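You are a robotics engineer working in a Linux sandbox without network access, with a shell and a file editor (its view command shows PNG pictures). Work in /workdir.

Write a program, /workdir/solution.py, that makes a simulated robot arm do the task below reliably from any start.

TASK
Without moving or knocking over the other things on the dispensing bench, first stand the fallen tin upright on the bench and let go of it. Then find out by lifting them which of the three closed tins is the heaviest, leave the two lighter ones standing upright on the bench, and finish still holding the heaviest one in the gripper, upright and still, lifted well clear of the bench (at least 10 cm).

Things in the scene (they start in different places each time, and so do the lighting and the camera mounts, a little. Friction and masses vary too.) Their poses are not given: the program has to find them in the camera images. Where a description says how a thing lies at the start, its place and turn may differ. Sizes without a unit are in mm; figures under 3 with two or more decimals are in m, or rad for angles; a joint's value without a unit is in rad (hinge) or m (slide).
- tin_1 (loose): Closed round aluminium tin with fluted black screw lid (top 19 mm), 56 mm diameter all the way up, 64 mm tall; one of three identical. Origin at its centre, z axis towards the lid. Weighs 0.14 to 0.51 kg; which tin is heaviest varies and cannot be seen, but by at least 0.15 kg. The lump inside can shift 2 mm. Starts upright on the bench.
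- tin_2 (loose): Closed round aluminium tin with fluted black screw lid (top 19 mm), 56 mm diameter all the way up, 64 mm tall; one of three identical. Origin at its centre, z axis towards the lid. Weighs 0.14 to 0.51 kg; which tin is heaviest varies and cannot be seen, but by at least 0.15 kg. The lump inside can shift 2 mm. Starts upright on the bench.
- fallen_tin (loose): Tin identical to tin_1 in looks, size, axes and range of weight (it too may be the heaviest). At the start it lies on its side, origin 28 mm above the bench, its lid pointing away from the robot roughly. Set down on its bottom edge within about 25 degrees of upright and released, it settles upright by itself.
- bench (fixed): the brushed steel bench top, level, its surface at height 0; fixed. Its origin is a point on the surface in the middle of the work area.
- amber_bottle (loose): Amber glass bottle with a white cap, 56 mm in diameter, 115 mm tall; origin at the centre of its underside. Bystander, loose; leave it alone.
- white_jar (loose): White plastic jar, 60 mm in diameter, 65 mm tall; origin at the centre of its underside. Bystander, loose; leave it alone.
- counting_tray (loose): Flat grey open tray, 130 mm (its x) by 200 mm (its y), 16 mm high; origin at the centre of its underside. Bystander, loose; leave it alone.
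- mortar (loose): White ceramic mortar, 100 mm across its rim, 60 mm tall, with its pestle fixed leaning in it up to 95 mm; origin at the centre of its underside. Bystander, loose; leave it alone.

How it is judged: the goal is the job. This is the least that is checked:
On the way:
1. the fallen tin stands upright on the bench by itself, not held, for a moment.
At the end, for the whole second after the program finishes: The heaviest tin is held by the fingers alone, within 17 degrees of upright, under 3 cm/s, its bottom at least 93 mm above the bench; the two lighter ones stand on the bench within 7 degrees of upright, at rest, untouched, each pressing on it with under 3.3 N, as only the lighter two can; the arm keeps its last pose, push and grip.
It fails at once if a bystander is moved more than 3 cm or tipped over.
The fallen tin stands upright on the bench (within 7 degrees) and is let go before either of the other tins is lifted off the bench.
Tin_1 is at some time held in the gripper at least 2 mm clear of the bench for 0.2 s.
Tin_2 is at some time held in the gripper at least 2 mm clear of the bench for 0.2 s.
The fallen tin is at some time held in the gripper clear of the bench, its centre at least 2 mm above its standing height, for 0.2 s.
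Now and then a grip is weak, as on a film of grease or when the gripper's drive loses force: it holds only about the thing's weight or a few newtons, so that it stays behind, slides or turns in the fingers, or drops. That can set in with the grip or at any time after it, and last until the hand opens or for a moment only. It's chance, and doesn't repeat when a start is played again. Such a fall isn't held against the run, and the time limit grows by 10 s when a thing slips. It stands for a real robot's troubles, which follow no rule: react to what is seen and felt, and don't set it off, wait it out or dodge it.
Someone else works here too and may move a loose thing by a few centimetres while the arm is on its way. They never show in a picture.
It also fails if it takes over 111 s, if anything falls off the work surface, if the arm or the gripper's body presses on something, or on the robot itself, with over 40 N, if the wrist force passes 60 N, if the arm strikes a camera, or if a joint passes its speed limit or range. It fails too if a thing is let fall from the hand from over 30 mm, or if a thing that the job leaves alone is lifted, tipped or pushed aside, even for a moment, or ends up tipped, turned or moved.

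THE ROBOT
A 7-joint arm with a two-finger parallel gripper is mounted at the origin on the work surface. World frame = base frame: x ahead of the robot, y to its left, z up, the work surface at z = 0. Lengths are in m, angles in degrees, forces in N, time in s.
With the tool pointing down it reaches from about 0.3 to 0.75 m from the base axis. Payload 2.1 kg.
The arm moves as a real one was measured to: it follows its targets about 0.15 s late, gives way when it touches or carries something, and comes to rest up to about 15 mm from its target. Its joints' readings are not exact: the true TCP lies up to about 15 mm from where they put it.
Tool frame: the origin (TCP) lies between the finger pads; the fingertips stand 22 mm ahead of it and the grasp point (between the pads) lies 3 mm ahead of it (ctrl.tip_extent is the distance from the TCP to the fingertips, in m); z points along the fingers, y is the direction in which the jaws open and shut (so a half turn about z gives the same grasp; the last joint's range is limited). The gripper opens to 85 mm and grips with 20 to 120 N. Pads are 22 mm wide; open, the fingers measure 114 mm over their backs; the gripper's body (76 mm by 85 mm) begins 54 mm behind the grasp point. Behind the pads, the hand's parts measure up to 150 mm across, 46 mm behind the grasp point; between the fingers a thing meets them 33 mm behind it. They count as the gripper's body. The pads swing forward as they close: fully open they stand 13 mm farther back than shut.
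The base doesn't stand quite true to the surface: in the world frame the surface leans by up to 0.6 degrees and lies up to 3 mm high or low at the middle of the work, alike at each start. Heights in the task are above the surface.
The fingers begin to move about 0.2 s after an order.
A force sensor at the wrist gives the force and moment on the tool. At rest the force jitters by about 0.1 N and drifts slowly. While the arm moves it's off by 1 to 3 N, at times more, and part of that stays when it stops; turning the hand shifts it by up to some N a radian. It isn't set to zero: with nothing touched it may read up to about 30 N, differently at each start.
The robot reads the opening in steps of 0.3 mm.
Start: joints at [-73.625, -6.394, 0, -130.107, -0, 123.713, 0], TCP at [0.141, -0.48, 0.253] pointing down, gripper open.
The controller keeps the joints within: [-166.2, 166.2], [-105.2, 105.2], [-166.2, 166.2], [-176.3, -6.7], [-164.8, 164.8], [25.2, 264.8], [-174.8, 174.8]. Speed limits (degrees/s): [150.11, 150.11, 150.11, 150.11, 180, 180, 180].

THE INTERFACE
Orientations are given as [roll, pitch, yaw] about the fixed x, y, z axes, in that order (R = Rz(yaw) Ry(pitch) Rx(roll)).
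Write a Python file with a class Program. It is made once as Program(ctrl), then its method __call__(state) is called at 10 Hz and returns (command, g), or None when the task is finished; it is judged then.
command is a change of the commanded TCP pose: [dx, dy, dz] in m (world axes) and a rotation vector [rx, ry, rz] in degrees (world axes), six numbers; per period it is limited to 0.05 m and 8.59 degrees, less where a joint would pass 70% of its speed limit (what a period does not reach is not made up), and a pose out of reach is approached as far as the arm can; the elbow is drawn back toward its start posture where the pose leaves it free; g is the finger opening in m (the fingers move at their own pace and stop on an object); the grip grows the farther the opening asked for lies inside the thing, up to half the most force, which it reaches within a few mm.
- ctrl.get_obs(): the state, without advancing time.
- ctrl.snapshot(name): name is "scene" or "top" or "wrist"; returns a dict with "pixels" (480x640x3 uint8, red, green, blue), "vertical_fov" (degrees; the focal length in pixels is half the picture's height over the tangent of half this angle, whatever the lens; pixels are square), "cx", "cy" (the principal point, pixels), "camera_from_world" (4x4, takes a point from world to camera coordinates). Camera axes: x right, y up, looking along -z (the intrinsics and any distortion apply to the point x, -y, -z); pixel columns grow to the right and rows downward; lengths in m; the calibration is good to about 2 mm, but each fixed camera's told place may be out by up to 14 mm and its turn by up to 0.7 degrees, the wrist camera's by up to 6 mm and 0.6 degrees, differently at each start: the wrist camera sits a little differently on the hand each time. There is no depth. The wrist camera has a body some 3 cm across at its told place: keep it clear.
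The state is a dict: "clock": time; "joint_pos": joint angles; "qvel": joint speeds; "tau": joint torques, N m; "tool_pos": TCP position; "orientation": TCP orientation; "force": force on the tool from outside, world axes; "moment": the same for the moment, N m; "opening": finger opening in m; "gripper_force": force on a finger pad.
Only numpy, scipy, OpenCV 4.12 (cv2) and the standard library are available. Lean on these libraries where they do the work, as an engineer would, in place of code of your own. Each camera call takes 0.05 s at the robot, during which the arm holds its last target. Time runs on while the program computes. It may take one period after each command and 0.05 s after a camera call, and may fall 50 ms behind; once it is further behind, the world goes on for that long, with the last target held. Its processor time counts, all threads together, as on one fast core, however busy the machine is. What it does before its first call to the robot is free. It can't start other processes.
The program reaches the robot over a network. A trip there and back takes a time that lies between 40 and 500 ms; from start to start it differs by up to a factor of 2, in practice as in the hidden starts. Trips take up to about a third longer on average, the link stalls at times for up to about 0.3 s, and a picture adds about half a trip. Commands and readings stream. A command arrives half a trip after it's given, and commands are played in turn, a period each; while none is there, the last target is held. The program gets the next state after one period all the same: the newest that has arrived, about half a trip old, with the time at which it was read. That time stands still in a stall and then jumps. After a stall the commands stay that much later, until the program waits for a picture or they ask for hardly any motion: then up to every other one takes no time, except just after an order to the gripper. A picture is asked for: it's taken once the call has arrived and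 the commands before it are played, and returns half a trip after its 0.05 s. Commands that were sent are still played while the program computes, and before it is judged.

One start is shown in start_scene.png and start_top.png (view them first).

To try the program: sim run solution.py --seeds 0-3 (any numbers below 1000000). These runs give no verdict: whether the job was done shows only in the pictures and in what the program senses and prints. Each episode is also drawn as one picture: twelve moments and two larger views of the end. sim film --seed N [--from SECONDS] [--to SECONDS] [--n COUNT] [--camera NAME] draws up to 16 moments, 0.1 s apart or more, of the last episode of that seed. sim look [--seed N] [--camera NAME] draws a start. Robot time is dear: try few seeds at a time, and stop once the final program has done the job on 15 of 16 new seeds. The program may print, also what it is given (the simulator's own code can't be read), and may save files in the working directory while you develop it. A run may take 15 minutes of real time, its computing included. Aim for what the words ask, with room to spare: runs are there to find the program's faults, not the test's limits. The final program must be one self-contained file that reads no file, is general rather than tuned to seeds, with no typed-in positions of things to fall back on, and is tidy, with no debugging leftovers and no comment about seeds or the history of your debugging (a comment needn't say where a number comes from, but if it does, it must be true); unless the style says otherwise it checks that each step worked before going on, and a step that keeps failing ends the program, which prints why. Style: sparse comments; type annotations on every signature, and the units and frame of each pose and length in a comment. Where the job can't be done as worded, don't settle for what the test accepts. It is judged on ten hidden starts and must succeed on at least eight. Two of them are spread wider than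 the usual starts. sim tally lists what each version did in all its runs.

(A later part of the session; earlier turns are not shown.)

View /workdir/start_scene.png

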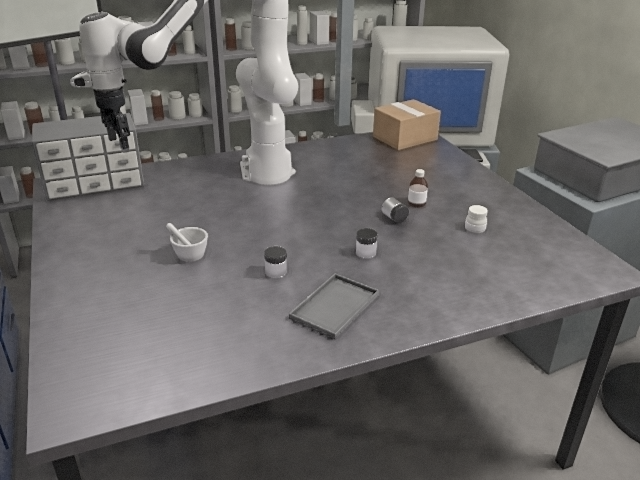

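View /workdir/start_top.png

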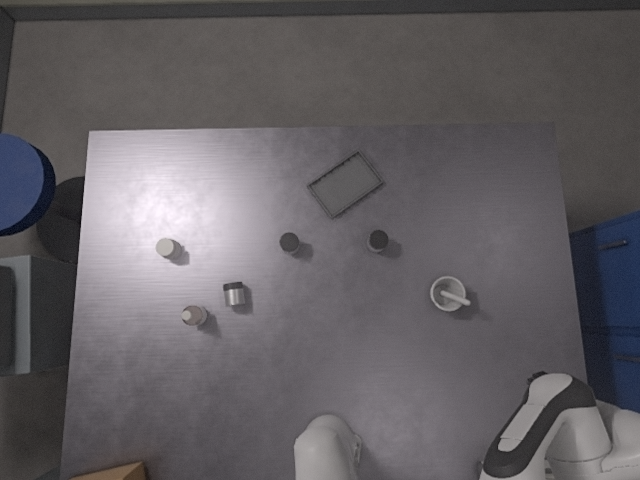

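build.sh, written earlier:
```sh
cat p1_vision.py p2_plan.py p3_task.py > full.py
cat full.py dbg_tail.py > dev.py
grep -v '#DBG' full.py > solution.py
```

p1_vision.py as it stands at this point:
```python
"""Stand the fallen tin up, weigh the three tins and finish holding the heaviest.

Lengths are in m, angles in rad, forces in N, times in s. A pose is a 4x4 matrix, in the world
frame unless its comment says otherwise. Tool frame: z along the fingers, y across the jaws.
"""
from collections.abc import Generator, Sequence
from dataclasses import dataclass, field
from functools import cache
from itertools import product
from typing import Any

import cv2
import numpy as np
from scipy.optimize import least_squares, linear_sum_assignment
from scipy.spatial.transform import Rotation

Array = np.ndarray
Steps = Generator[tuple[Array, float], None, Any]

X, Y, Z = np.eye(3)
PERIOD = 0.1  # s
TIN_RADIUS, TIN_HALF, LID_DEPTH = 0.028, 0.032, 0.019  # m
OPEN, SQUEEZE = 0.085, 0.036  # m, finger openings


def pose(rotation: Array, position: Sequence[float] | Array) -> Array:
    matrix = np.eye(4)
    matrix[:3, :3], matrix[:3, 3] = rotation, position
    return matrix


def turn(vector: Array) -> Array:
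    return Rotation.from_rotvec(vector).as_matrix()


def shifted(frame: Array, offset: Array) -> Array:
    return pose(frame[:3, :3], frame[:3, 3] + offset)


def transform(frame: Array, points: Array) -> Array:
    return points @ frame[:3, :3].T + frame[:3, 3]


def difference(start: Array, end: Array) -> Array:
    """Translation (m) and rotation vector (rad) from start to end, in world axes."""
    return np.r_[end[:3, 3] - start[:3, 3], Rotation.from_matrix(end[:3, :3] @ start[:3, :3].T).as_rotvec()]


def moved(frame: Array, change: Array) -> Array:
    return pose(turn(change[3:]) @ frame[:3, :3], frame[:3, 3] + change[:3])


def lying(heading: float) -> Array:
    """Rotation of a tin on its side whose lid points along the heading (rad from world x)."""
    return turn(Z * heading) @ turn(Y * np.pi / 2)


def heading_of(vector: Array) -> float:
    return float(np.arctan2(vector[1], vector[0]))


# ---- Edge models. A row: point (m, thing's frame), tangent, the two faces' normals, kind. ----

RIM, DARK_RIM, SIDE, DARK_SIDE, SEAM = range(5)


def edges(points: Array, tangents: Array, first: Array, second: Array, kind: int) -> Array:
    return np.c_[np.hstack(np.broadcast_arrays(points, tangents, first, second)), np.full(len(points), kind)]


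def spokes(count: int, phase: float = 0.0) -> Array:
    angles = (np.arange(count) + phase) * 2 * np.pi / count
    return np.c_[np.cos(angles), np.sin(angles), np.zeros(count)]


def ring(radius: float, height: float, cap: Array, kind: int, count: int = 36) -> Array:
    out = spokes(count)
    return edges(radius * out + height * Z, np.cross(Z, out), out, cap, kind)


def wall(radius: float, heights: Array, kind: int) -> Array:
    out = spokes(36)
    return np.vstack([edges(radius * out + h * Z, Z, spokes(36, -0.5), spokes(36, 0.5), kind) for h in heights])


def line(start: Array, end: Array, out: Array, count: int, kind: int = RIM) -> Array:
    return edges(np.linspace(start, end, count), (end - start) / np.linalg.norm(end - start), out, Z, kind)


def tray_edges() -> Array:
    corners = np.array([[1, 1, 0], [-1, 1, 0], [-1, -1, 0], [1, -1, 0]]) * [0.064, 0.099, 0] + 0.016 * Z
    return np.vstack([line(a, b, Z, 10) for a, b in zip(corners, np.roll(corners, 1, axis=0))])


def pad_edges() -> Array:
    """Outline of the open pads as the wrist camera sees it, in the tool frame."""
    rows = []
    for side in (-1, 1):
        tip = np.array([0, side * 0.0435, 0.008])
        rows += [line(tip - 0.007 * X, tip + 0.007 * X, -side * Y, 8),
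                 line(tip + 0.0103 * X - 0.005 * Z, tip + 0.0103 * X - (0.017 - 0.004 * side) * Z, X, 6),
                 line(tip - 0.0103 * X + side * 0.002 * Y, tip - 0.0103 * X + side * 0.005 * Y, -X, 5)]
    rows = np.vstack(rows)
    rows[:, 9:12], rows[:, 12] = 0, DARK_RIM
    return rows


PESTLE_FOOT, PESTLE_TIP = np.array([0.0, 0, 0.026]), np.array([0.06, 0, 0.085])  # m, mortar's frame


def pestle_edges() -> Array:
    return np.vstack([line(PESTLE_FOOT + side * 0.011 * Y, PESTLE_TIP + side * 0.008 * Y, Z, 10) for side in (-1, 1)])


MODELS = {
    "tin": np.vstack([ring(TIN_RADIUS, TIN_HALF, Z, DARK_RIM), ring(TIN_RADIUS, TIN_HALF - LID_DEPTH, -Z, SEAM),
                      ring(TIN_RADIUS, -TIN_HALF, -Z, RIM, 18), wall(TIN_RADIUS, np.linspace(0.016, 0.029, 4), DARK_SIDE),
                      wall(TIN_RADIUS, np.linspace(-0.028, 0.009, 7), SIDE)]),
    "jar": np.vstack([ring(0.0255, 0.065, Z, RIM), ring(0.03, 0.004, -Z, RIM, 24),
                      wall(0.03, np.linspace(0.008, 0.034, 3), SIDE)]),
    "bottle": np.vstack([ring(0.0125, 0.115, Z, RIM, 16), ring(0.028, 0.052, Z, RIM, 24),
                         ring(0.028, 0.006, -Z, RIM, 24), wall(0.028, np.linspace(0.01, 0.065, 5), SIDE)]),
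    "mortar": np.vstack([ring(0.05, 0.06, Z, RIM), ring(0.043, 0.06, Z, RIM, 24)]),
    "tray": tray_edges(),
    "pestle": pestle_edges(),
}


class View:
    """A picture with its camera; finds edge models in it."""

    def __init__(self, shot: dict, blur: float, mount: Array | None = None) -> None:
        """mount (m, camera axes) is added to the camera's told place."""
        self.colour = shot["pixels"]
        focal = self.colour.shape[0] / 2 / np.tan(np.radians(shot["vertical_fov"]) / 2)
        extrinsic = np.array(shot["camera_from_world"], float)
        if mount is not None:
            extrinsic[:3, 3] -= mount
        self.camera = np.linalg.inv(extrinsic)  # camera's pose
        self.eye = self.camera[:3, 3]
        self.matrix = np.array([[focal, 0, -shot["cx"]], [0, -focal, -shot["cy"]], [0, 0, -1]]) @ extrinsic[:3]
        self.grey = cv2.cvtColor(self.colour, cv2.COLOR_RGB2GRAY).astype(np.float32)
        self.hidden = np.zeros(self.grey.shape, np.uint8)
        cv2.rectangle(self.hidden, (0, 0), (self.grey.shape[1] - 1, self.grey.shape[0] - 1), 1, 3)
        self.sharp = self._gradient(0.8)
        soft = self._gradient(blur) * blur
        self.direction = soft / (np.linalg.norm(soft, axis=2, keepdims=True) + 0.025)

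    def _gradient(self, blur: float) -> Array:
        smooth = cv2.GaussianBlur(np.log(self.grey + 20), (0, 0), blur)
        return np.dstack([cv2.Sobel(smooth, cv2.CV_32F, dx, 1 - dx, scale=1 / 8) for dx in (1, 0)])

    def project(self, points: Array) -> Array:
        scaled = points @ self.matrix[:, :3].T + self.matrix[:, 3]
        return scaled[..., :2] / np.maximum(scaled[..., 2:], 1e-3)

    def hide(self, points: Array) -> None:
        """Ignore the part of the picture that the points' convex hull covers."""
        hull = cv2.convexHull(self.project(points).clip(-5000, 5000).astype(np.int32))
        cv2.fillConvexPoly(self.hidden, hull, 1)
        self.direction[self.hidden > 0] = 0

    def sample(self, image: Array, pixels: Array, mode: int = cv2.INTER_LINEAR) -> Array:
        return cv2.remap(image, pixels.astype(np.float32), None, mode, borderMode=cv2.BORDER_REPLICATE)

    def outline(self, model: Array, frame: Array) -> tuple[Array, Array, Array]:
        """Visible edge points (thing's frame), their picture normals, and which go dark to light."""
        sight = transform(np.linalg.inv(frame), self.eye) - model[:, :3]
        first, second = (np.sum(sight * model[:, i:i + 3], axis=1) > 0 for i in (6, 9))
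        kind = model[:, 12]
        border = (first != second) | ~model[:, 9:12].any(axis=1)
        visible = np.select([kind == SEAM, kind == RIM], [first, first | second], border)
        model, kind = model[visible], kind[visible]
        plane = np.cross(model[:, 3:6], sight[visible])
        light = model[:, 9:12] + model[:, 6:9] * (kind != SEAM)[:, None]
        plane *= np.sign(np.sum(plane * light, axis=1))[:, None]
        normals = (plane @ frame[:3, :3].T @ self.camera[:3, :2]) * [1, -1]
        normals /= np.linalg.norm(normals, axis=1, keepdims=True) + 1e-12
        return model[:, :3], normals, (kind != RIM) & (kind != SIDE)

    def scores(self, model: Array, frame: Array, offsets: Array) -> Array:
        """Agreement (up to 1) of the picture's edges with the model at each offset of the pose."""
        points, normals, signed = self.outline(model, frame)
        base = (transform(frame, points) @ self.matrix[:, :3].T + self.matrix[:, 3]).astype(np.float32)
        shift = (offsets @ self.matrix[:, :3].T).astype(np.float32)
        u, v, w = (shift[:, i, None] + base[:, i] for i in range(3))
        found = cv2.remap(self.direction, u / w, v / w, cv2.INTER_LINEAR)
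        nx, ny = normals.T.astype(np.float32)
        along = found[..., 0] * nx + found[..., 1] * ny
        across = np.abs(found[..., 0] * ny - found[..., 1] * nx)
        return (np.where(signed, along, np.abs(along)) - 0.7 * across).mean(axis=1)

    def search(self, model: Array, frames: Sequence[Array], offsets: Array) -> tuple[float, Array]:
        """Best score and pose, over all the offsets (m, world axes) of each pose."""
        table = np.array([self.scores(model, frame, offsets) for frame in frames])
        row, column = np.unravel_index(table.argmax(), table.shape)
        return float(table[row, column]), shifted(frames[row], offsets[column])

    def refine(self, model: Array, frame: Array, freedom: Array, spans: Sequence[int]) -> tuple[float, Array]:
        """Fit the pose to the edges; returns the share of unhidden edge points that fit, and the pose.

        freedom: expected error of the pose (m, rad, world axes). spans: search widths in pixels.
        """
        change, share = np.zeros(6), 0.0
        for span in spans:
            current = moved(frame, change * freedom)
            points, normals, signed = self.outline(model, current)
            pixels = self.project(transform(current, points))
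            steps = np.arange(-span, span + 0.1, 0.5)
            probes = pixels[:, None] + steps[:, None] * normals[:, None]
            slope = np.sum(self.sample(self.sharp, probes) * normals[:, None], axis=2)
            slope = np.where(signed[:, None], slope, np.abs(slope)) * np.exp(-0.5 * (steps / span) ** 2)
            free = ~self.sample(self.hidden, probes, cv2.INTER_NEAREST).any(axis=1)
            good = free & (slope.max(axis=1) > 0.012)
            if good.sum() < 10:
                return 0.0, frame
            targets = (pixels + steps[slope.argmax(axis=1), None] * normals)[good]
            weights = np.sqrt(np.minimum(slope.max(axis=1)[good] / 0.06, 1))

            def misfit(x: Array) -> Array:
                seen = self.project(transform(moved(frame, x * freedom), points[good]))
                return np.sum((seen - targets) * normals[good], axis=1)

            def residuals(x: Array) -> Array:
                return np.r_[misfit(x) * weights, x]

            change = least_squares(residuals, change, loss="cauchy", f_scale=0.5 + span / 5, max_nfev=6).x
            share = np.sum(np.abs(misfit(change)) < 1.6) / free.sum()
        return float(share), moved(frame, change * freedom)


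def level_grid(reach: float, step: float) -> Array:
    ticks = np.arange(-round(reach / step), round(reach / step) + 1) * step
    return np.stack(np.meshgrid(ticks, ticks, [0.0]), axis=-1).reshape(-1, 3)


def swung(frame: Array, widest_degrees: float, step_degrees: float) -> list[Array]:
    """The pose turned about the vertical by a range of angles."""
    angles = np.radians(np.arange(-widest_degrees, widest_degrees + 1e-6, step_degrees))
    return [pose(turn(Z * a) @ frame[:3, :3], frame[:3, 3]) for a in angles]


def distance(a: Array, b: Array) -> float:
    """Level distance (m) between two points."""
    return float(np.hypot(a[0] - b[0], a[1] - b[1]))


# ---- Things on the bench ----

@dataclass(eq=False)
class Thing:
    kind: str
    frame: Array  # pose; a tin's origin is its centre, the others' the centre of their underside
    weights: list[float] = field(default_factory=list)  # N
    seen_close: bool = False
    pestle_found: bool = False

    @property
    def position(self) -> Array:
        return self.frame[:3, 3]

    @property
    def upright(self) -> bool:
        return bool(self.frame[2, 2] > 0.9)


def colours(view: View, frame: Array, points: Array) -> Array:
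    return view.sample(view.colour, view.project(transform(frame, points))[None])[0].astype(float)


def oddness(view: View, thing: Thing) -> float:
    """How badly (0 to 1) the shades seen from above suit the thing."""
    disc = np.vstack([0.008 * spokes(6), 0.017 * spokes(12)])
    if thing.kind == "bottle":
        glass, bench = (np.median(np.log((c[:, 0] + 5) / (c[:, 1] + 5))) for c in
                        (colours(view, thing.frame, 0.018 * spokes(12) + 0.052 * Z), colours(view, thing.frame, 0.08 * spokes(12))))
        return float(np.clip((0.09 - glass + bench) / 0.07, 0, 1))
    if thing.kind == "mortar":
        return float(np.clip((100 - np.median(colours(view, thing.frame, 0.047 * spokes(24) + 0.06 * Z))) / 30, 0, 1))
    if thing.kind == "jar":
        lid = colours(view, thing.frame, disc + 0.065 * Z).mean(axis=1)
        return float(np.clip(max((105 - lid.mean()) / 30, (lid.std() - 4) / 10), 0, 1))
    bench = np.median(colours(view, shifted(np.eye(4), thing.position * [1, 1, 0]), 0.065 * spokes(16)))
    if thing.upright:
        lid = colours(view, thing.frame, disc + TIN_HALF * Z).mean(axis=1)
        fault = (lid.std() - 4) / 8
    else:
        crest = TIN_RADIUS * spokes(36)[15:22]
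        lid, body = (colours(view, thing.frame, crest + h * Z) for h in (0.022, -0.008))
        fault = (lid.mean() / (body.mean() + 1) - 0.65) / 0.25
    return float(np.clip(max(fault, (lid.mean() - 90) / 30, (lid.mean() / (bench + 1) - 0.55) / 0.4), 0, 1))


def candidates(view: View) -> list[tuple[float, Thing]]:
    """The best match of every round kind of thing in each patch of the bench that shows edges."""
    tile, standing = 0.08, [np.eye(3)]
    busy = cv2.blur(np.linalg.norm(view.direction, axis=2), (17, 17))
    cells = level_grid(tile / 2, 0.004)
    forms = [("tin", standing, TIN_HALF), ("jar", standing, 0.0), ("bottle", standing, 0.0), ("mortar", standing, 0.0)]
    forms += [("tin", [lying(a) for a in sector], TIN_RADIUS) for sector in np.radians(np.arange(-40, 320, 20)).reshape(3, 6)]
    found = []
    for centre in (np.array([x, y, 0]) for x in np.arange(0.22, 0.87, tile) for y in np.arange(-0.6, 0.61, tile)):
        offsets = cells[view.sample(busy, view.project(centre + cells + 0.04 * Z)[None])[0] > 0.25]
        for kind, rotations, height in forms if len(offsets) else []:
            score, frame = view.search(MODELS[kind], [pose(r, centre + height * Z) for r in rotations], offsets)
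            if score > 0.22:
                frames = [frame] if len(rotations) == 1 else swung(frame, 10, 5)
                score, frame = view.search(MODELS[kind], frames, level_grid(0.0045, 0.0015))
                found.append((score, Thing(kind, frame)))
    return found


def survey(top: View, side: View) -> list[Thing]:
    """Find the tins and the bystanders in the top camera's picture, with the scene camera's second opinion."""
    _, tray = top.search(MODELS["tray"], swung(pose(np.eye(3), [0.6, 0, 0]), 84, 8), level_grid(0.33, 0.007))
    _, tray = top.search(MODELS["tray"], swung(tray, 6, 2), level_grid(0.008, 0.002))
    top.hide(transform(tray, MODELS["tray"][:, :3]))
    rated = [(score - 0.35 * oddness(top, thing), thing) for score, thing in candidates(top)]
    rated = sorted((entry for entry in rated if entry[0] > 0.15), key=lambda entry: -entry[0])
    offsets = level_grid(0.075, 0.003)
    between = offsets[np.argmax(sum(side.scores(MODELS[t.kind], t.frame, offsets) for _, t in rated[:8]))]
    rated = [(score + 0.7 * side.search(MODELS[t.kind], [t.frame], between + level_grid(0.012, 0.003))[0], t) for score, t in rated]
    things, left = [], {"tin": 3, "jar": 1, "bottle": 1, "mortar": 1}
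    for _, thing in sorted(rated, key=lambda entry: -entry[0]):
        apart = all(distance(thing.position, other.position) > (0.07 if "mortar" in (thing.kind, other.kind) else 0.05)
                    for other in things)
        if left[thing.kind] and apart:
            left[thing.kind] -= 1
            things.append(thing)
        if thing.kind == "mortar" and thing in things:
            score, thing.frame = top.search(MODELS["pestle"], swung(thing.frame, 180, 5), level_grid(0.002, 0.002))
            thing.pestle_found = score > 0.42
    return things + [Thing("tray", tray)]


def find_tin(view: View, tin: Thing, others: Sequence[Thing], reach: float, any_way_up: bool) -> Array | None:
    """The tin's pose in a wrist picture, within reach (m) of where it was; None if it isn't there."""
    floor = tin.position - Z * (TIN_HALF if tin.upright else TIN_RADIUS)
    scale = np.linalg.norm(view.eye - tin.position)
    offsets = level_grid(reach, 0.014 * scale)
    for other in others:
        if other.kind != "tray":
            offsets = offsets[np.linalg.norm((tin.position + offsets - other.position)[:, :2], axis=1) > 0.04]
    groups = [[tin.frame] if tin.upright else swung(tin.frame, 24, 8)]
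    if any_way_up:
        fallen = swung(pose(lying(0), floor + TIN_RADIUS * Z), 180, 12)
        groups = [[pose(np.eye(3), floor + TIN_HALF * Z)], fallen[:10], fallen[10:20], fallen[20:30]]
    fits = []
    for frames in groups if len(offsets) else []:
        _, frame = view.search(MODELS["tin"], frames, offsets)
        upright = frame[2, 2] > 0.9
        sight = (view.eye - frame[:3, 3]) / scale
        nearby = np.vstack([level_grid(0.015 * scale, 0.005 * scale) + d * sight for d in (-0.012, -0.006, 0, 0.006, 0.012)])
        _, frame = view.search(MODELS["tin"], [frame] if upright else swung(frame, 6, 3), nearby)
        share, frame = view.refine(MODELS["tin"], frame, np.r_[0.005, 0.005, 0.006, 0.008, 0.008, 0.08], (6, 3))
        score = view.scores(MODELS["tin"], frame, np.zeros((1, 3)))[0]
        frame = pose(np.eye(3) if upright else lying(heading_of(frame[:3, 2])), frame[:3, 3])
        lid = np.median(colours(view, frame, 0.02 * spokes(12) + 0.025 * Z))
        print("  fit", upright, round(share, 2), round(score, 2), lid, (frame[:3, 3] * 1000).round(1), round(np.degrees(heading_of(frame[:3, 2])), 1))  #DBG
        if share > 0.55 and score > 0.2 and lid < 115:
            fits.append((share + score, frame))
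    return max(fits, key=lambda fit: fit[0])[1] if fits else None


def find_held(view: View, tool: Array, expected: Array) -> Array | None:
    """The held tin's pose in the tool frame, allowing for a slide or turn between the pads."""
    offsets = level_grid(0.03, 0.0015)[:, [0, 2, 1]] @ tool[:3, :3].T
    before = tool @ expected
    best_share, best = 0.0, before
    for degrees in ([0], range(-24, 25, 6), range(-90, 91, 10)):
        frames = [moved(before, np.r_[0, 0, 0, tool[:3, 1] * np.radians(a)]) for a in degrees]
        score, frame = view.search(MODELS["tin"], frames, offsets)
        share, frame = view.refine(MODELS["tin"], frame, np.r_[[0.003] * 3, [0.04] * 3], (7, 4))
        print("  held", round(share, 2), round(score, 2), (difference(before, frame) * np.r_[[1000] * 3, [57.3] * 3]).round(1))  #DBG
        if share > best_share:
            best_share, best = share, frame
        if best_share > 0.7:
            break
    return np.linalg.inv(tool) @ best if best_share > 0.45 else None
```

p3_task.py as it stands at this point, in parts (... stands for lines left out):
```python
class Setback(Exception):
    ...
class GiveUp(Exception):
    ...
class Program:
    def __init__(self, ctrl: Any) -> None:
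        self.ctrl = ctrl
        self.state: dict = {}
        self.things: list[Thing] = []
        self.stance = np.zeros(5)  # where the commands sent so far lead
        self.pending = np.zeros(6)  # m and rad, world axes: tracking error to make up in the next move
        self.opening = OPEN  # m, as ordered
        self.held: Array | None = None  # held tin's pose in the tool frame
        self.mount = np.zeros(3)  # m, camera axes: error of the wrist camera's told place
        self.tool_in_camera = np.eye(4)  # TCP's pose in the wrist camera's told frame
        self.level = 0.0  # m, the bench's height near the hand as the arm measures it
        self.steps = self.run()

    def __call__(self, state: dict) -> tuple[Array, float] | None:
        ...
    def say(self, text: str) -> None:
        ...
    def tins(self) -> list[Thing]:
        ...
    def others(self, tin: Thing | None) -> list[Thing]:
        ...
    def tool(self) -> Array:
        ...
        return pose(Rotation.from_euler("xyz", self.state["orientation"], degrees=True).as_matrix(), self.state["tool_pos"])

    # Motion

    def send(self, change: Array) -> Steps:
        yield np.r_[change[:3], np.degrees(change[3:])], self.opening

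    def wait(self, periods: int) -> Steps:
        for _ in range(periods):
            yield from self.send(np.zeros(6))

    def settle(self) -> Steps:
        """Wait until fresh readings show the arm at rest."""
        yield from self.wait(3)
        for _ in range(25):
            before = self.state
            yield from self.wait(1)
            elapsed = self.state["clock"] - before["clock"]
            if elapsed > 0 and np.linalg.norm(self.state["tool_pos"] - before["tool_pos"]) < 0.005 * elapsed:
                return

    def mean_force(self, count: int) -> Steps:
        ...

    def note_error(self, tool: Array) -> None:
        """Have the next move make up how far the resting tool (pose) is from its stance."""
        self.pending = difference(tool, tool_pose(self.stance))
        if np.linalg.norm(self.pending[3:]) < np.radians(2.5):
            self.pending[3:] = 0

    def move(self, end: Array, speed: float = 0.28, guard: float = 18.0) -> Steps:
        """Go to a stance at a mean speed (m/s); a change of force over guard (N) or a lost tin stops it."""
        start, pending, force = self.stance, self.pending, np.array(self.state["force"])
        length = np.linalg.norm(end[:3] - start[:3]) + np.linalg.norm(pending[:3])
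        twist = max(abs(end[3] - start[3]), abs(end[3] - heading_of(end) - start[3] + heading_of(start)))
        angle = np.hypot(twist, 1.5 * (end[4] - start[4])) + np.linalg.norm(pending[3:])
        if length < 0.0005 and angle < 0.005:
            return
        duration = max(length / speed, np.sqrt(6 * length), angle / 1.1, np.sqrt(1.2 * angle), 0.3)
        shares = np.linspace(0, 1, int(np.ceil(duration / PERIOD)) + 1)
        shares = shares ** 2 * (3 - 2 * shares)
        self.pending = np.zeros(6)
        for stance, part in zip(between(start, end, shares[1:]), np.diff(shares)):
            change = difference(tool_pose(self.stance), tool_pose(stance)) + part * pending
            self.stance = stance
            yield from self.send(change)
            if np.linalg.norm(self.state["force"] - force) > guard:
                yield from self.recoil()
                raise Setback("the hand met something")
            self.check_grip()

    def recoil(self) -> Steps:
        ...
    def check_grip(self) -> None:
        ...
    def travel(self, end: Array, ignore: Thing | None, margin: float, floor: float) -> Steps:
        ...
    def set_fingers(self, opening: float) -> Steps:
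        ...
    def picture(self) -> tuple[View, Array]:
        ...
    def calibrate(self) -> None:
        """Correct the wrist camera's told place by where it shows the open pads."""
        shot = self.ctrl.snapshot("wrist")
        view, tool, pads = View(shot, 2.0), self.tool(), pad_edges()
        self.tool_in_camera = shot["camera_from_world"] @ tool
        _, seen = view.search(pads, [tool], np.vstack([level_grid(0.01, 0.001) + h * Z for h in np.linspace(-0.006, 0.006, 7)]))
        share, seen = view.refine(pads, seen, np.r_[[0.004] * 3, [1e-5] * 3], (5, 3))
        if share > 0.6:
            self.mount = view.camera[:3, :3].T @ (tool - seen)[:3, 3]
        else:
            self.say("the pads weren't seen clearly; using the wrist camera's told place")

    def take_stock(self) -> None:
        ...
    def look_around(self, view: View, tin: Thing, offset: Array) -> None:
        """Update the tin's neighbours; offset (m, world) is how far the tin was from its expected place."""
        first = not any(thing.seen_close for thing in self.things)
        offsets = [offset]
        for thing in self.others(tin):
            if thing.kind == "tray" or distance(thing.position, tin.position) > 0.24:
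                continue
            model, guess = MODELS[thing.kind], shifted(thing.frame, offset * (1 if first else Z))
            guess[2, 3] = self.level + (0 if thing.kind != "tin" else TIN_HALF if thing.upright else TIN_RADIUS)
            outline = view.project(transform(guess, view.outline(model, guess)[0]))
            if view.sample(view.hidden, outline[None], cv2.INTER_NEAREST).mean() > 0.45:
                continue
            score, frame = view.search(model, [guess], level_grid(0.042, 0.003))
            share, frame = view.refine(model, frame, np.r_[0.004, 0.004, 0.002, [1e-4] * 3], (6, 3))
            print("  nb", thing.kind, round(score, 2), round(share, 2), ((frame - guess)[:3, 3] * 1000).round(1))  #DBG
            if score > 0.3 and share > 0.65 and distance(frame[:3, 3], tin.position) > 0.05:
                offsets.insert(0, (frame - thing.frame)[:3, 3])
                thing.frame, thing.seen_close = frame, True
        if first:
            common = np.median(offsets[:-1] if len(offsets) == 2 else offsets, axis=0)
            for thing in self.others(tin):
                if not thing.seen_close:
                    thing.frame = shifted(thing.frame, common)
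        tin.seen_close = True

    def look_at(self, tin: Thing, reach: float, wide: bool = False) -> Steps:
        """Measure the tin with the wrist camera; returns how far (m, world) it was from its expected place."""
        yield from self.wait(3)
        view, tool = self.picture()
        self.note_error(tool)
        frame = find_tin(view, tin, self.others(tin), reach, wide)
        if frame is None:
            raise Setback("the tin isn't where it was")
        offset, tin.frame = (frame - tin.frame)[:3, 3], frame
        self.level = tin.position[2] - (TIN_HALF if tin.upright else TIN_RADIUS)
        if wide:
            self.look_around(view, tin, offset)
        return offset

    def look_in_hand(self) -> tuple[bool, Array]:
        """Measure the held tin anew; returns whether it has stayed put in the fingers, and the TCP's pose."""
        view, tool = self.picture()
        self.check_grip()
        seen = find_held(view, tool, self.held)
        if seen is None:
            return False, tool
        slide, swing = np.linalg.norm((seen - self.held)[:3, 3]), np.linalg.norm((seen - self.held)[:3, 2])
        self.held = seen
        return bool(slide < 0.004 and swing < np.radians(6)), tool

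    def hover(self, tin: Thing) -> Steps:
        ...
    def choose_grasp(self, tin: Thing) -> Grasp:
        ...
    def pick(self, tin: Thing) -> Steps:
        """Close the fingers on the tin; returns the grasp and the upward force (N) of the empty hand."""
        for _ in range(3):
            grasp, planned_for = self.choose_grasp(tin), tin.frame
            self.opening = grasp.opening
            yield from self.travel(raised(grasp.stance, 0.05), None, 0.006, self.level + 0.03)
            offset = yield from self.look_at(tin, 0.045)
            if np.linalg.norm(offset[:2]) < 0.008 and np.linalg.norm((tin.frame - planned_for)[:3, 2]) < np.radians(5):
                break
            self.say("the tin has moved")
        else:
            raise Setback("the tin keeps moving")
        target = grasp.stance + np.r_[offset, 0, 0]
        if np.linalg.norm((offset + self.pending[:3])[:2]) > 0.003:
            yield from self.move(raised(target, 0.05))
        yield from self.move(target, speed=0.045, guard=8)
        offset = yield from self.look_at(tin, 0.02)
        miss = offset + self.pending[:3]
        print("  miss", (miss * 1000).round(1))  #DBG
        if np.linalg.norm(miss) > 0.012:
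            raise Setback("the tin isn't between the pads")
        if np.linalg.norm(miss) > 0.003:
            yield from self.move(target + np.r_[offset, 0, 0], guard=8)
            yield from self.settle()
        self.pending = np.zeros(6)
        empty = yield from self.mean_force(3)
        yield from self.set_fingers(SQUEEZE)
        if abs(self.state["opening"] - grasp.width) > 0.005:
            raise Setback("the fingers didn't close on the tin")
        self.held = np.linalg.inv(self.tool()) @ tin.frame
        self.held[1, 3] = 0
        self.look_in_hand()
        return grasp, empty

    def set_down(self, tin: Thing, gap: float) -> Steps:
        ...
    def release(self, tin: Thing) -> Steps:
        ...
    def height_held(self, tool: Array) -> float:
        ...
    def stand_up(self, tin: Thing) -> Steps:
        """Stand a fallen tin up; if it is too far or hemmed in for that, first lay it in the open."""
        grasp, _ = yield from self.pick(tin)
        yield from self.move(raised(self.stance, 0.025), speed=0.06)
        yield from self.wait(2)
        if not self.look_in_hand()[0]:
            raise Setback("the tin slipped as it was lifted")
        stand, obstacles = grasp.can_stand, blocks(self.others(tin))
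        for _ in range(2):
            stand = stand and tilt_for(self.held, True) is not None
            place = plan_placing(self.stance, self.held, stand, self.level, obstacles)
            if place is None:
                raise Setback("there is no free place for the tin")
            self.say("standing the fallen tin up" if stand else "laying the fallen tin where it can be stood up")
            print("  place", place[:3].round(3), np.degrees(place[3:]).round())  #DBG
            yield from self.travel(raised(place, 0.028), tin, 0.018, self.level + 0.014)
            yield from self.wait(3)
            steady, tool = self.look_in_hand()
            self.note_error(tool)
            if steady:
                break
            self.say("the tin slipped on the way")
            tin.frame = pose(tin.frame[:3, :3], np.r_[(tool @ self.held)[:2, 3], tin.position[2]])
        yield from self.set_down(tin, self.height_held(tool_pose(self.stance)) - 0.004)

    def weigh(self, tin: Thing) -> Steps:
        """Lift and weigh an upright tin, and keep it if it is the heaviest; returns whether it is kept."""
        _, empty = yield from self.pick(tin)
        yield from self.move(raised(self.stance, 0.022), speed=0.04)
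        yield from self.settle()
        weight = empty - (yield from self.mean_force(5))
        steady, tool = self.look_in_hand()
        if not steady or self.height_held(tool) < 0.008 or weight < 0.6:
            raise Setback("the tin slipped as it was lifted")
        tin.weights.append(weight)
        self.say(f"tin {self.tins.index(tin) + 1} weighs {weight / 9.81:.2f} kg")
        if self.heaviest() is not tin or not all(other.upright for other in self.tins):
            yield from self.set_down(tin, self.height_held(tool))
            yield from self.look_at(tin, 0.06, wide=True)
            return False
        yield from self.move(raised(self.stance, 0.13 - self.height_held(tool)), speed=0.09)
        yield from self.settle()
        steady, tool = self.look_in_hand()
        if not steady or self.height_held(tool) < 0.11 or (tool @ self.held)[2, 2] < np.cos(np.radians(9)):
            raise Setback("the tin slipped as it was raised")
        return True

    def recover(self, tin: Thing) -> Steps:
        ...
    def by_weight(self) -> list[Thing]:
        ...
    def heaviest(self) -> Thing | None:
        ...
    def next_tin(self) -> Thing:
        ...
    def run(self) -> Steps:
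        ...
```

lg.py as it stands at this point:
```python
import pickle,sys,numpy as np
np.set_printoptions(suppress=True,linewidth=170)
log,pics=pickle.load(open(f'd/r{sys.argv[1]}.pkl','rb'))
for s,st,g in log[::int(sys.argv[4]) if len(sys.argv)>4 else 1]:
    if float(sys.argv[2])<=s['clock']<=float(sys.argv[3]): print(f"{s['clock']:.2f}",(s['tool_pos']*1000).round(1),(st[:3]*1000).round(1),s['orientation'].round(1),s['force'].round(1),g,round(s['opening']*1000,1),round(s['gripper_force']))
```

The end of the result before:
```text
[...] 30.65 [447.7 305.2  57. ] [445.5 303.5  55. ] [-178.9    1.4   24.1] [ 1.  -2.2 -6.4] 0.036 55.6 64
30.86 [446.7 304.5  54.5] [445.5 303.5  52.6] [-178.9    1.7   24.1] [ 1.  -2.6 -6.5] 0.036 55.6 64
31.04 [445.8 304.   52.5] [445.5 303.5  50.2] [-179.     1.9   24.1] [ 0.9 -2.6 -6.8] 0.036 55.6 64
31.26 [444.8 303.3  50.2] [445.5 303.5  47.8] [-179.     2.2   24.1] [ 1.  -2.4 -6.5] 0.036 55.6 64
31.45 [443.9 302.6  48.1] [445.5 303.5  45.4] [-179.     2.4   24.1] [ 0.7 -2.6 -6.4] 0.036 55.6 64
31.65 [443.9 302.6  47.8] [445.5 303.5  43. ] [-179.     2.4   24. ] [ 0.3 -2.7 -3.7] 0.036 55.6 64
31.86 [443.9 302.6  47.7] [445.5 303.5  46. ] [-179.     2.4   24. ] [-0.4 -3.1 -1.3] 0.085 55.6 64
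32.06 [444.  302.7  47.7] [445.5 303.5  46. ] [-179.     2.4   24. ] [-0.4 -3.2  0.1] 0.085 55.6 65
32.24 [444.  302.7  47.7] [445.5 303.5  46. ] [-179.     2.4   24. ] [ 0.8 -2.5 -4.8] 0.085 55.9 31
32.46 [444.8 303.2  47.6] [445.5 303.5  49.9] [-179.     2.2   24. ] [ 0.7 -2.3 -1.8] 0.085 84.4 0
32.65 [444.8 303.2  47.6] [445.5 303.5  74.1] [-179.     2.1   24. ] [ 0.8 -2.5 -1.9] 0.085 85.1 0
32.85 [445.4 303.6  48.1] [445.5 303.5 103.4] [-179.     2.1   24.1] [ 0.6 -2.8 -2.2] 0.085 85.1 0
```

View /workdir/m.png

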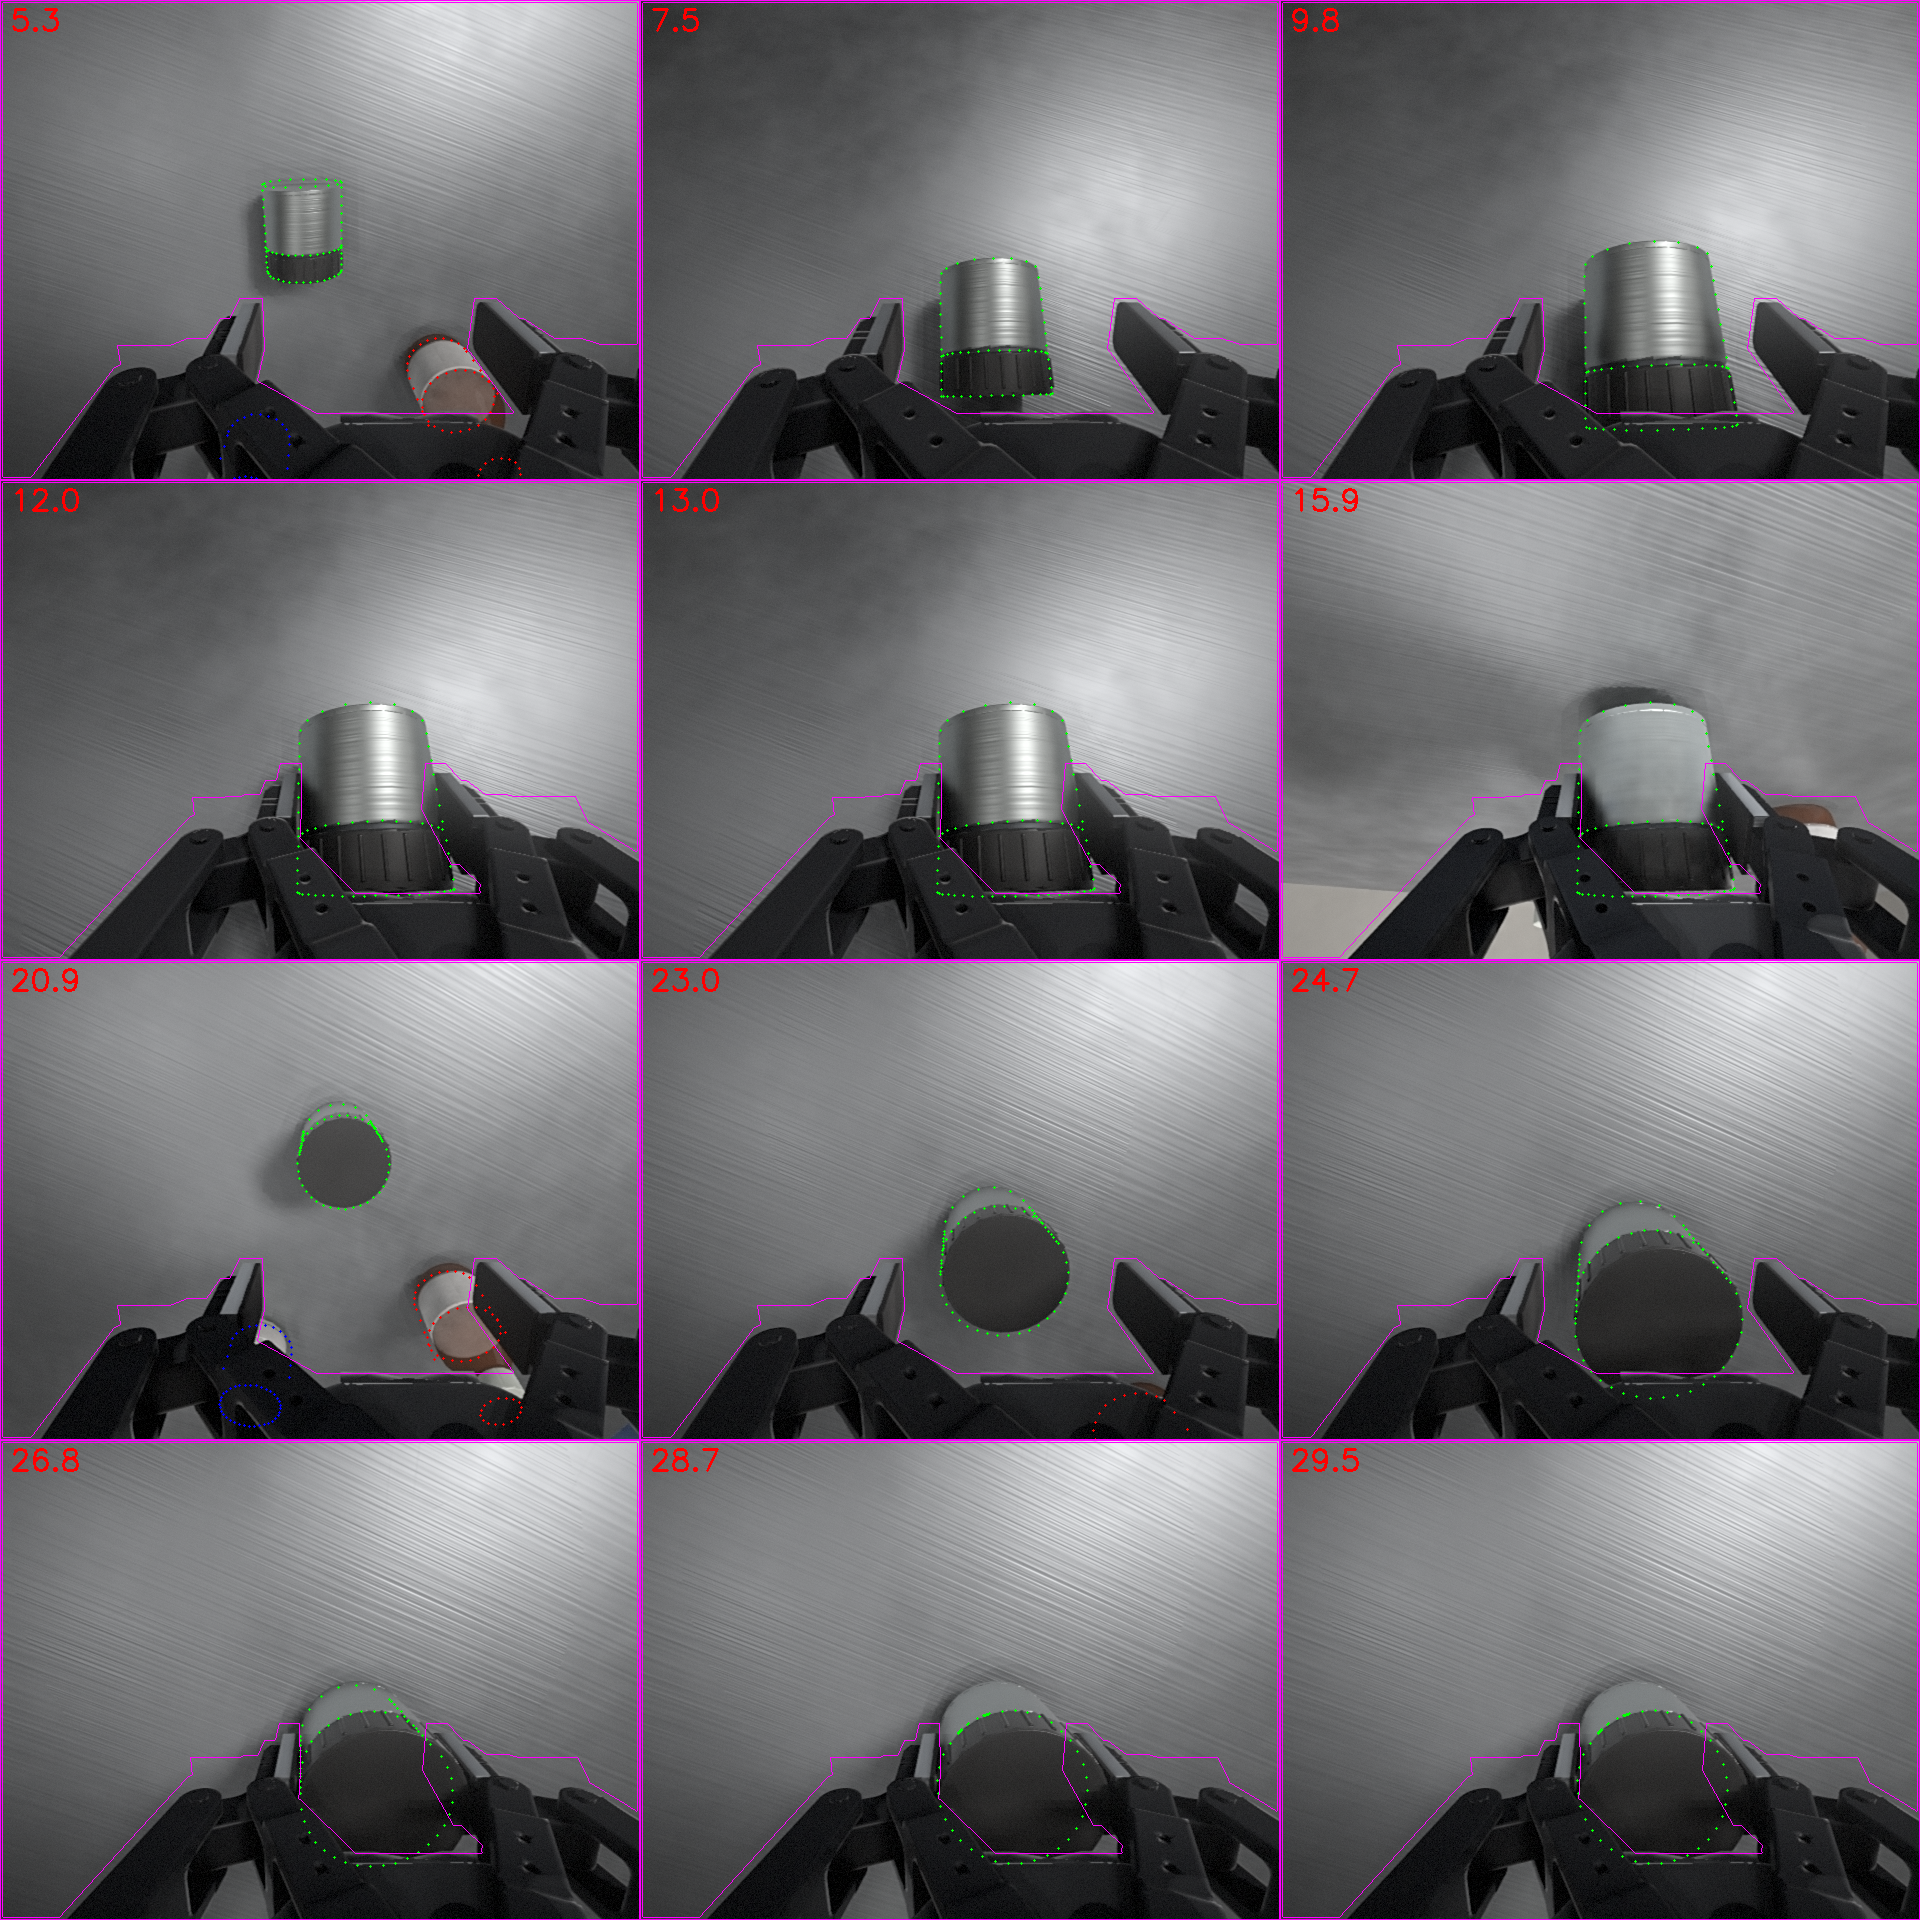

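```bash
cd /workdir; python3 - <<'E'
import re
def sub(s,a,b,n=1):
    assert s.count(a)>=1,a
    return s.replace(a,b)
s=open('p1_vision.py').read()
s=sub(s,"change, share = np.zeros(6), 0.0","change, share = np.zeros(len(freedom)), 0.0")
s=s.replace("change * freedom","change @ freedom").replace("x * freedom","x @ freedom")
s=sub(s,"freedom: expected error of the pose (m, rad, world axes). spans: search widths in pixels.","freedom: a row per way the pose may be off, by its usual amount (m, rad, world axes).\n        spans: search widths in pixels.")
s=sub(s,"np.r_[0.005, 0.005, 0.006, 0.008, 0.008, 0.08]","np.diag([0.005, 0.005, 0.006, 0.008, 0.008, 0.08])")
s=sub(s,'''    "pestle": pestle_edges(),
}''','''    "pestle": pestle_edges(),
}
HELD_TIN = np.vstack([MODELS["tin"], ring(TIN_RADIUS - 0.001, TIN_HALF, Z, RIM, 18)])''')
i=s.index('def find_held')
s=s[:i]+'''def find_held(view: View, tool: Array, expected: Array, settling: bool) -> Array | None:
    """The held tin's pose in the tool frame, allowing for a slide or a turn between the pads.

    Little of it shows there, so the least change that explains the picture is preferred.
    """
    before, (across, jaws, ahead) = tool @ expected, tool[:3, :3].T
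    freedom = np.array([np.r_[0.002 * across, 0, 0, 0], np.r_[0.001 * jaws, 0, 0, 0], np.r_[0.001 * ahead, 0, 0, 0],
                        np.r_[0, 0, 0, 0.006 * jaws]])
    plane = level_grid(0.036, 0.0015)[:, :2] @ np.array([across, ahead])
    stages = [(0.0, [0], plane[np.linalg.norm(plane, axis=1) < (0.005 if settling else 0.001)])]
    if not settling:
        stages += [(0.03, [0], -np.outer(np.arange(0.002, 0.045, 0.001), Z)),
                   (0.12, range(-90, 91, 6), plane[plane[:, 2] < 0.006])]
    fits = []
    for handicap, degrees, offsets in stages:
        frames = [moved(before, np.r_[0, 0, 0, jaws * np.radians(a)]) for a in degrees]
        _, frame = view.search(HELD_TIN, frames, offsets)
        share, frame = view.refine(HELD_TIN, frame, freedom, (6, 4))
        score = view.scores(HELD_TIN, frame, np.zeros((1, 3)))[0]
        print("  held", round(share, 2), round(score, 2), (difference(before, frame) * np.r_[[1000] * 3, [57.3] * 3]).round(1))  #DBG
        if share > 0.4:
            fits.append((score - handicap, frame))
    return np.linalg.inv(tool) @ max(fits, key=lambda fit: fit[0])[1] if fits else None
'''
open('p1_vision.py','w').write(s)
s=open('p3_task.py').read()
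s=sub(s,"np.r_[[0.004] * 3, [1e-5] * 3]","0.004 * np.eye(6)[:3]")
s=sub(s,"np.r_[0.004, 0.004, 0.002, [1e-4] * 3]","np.diag([0.004, 0.004, 0.002, 0, 0, 0])[:3]")
s=sub(s,"def look_in_hand(self)","def look_in_hand(self, settling: bool = False)")
s=sub(s,"find_held(view, tool, self.held)","find_held(view, tool, self.held, settling)")
s=sub(s,"        self.look_in_hand()\n        return grasp","        self.look_in_hand(settling=True)\n        return grasp")
s=sub(s,"1.5 * (end[4]","2.2 * (end[4]")
s=sub(s,'''    def wait(self''','''    def drift(self) -> Array:
        """A small level correction (m, rad) that keeps the hand over its stance while it goes up or down."""
        fresh, self.corrected_at = self.state["clock"] > self.corrected_at, self.state["clock"]
        return np.r_[fresh * (0.15 * (self.stance[:2] - self.state["tool_pos"][:2])).clip(-0.001, 0.001), 0, 0, 0, 0]

    def wait(self''')
s=sub(s,"        self.opening = OPEN  #","        self.corrected_at = 0.0  # s, time of the last reading used against drift\n        self.opening = OPEN  #")
s=sub(s,"guard: float = 18.0) -> Steps:","guard: float = 18.0, plumb: bool = False) -> Steps:")
s=sub(s,"yield from self.send(change)\n","yield from self.send(change + self.drift() if plumb else change)\n")
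s=sub(s,"speed=0.045, guard=8)","speed=0.04, guard=8, plumb=True)")
s=sub(s,"raised(self.stance, 0.025), speed=0.06)","raised(self.stance, 0.04), speed=0.05, plumb=True)")
s=sub(s,"raised(self.stance, 0.022), speed=0.04)","raised(self.stance, 0.03), speed=0.04, plumb=True)")
s=sub(s,'''        yield from self.wait(2)
        if not self.look_in_hand()[0]:
            raise Setback("the tin slipped as it was lifted")
''','''        yield from self.wait(3)
        steady, tool = self.look_in_hand()
        if not steady:
            raise Setback("the tin slipped as it was lifted")
        self.note_error(tool)
''')
s=sub(s,"raised(place, 0.028), tin, 0.018, self.level + 0.014","raised(place, 0.035), tin, 0.02, self.level + 0.025")
s=s.replace("-0.0012","-0.0018")
s=sub(s,"        yield from self.wait(3)\n        view, tool = self.picture()","        yield from self.wait(4)\n        view, tool = self.picture()")
s=sub(s,"np.linalg.norm(miss) > 0.003:","np.linalg.norm(miss) > 0.005 or abs(miss @ self.tool()[:3, 1]) > 0.003:")
open('p3_task.py','w').write(s)
E
sh build.sh; cat > th.py <<'E'
from full import *
import pickle,sys,time
log,pics=pickle.load(open(f'd/r{sys.argv[1]}.pkl','rb'))
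W=[p for p in pics if p[0]=='wrist']
T0=pose(Rotation.from_euler('xyz',log[0][0]['orientation'],degrees=True).as_matrix(),log[0][0]['tool_pos']);tic=W[0][1]['camera_from_world']@T0
H=None
for k,(n,p,o,th,held,m) in enumerate(W):
    if held is None: H=None;continue
    if o['clock']>float(sys.argv[2]):break
    v=View(p,3.,m);tool=np.linalg.inv(p['camera_from_world'])@tic
    for part in hand_parts(round(float(np.clip(o['opening'],0,OPEN)),3)): v.hide(transform(tool,part))
    print(round(o['clock'],1));t0=time.process_time()
    first=H is None
    H=find_held(v,tool,held if first else H,first);print('   ->',(H[:3,3]*1000).round(1),H[:3,2].round(2),round(time.process_time()-t0,2))
    if not first:
        for d in (.008,.019):
            G=find_held(v,tool,shifted(H,tool[:3,:3].T@Z*d),False);print('   fake slide',d,((G-H)[:3,3]*1000).round(1))
E
python3 th.py 1 43
```

```text
12.0
  held 0.71 0.26 [ 0.2 -0.1 -0.7  0.  -0.1  0. ]
   -> [ 0.4  0.2 10.2] [ 0.76 -0.02 -0.64] 0.01
13.0
  held 0.74 0.28 [ 0.  -0.1  0.1  0.  -0.1  0. ]
  held 0.74 0.28 [ 0.  -0.  -0.1  0.  -0.   0. ]
  held 0.74 0.26 [ 0.4  0.1  1.   1.5 -3.7  0. ]
   -> [ 0.3  0.2 10.1] [ 0.76 -0.02 -0.65] 0.13
  held 0.59 0.26 [ 0.6 -2.6  0.8  0.1 -0.2  0. ]
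  held 0.72 0.24 [ 0.5  0.2 -6.8  1.6 -4.   0. ]
  held 0.74 0.27 [ 0.3  0.2 -7.   1.4 -3.5  0. ]
   fake slide 0.008 [-5.8  2.7 -6.6]
  held 0.48 0.08 [-0.1  1.  -0.6  0.  -0.   0. ]
  held 0.72 0.24 [  0.5   0.2 -17.8   1.6  -4.    0. ]
  held 0.77 0.24 [  0.5   0.3 -18.1   1.6  -4.    0. ]
   fake slide 0.019 [-0.3  0.  -1.3]
15.9
  held 0.72 0.36 [-1.2 -0.3  0.4  0.4 -1.3  0. ]
  held 0.91 0.32 [-1.2 -0.3  0.6  0.9 -2.7  0.1]
  held 0.84 0.32 [-1.3 -0.4  0.6  0.9 -2.7  0.1]
   -> [-0.4  0.2  9.1] [ 0.75 -0.02 -0.66] 0.11
  held 0.5 0.02 [ 0.1  0.1  0.2 -0.   0.  -0. ]
  held 0.95 0.36 [-0.2 -0.  -7.9  0.2 -0.6  0. ]
  held 0.88 0.36 [-0.   0.  -7.9  0.3 -0.8  0. ]
   fake slide 0.008 [-0.1 -0.  -0.2]
  held 0.0 -0.11 [0. 0. 0. 0. 0. 0.]
  held 0.95 0.36 [ -0.2  -0.  -18.9   0.2  -0.6   0. ]
  held 0.37 0.09 [ 13.8   4.8 -35.4 -29.   85.2  -2.1]
   fake slide 0.019 [-0.1 -0.  -0.2]
26.8
  held 0.72 0.19 [ 0.8  0.1 -0.2  0.3 -0.7 -0. ]
   -> [0.3 0.2 8.8] [-0.05 -0.02 -1.  ] 0.01
28.7
  held 0.89 0.22 [-0.  -0.3  0.3 -0.   0.   0. ]
  held 0.89 0.23 [ 0.  -0.1 -0.1  0.  -0.  -0. ]
  held 0.7 0.28 [ 10.2   5.2 -12.2   8.1 -18.2  -0.4]
   -> [0.1 0.5 8.5] [-0.05 -0.02 -1.  ] 0.1
  held 0.75 0.15 [-1.1 -1.7 -1.4  0.1 -0.2 -0. ]
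  held 0.89 0.23 [ 0.1  0.1 -8.3 -0.   0.   0. ]
  held 0.65 0.29 [ 10.2   5.3 -20.4   8.1 -18.2  -0.4]
   fake slide 0.008 [ 0.1 -0.   0.3]
  held 0.45 0.1 [ 0.5 -0.8 -0.2  0.  -0.1 -0. ]
  held 0.89 0.23 [  0.1   0.1 -19.3  -0.    0.    0. ]
  held 0.74 0.26 [  6.1   2.6 -18.8   7.8 -17.6  -0.4]
   fake slide 0.019 [ 0.1 -0.   0.3]
29.5
  held 0.83 0.21 [ 0.  -0.1  0.2  0.  -0.  -0. ]
  held 0.89 0.23 [ 0.2  0.2 -0.6  0.  -0.1 -0. ]
  held 0.68 0.28 [ 10.6   5.6 -13.9   8.1 -18.1  -0.4]
   -> [0.1 0.6 8.2] [-0.05 -0.02 -1.  ] 0.12
  held 0.79 0.16 [-1.  -1.3 -2.5  0.1 -0.2 -0. ]
  held 0.89 0.22 [ 0.1  0.2 -8.4  0.  -0.  -0. ]
  held 0.7 0.32 [ 10.7   5.3 -20.5   8.5 -19.1  -0.4]
   fake slide 0.008 [12.1 -0.2 12.3]
  held 0.35 0.1 [ 1.8 -2.3 -0.2  0.  -0.1 -0. ]
  held 0.89 0.22 [  0.1   0.2 -19.4   0.   -0.   -0. ]
  held 0.73 0.31 [  8.8   4.4 -26.4   8.4 -18.8  -0.4]
   fake slide 0.019 [ 9.9 -0.3  7.3]
40.6
  held 0.83 0.19 [ 1.2  0.2 -0.2  0.3 -0.7 -0. ]
   -> [ 1.3  0.3 10.8] [-0.05 -0.02 -1.  ] 0.01
42.5
  held 0.87 0.22 [-0.1 -0.2  0.3  0.1 -0.1 -0. ]
  held 0.87 0.22 [-0.1 -0.2  0.3  0.  -0.1 -0. ]
  held 0.68 0.24 [  5.6   2.    0.7   7.3 -16.6  -0.4]
   -> [ 1.2  0.4 10.5] [-0.05 -0.02 -1.  ] 0.1
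  held 0.79 0.17 [-1.2 -1.9 -1.5  0.1 -0.2 -0. ]
  held 0.87 0.22 [-0.   0.  -8.1  0.  -0.1 -0. ]
  held 0.77 0.25 [  6.1   2.3  -7.5   7.8 -17.6  -0.4]
   fake slide 0.008 [ 0.  -0.   0.1]
  held 0.52 0.08 [ 0.2 -0.7 -0.2  0.  -0.  -0. ]
  held 0.87 0.22 [ -0.    0.  -19.1   0.   -0.1  -0. ]
  held 0.68 0.25 [  5.8   2.3 -18.9   7.3 -16.6  -0.4]
   fake slide 0.019 [ 0.  -0.   0.1]
```

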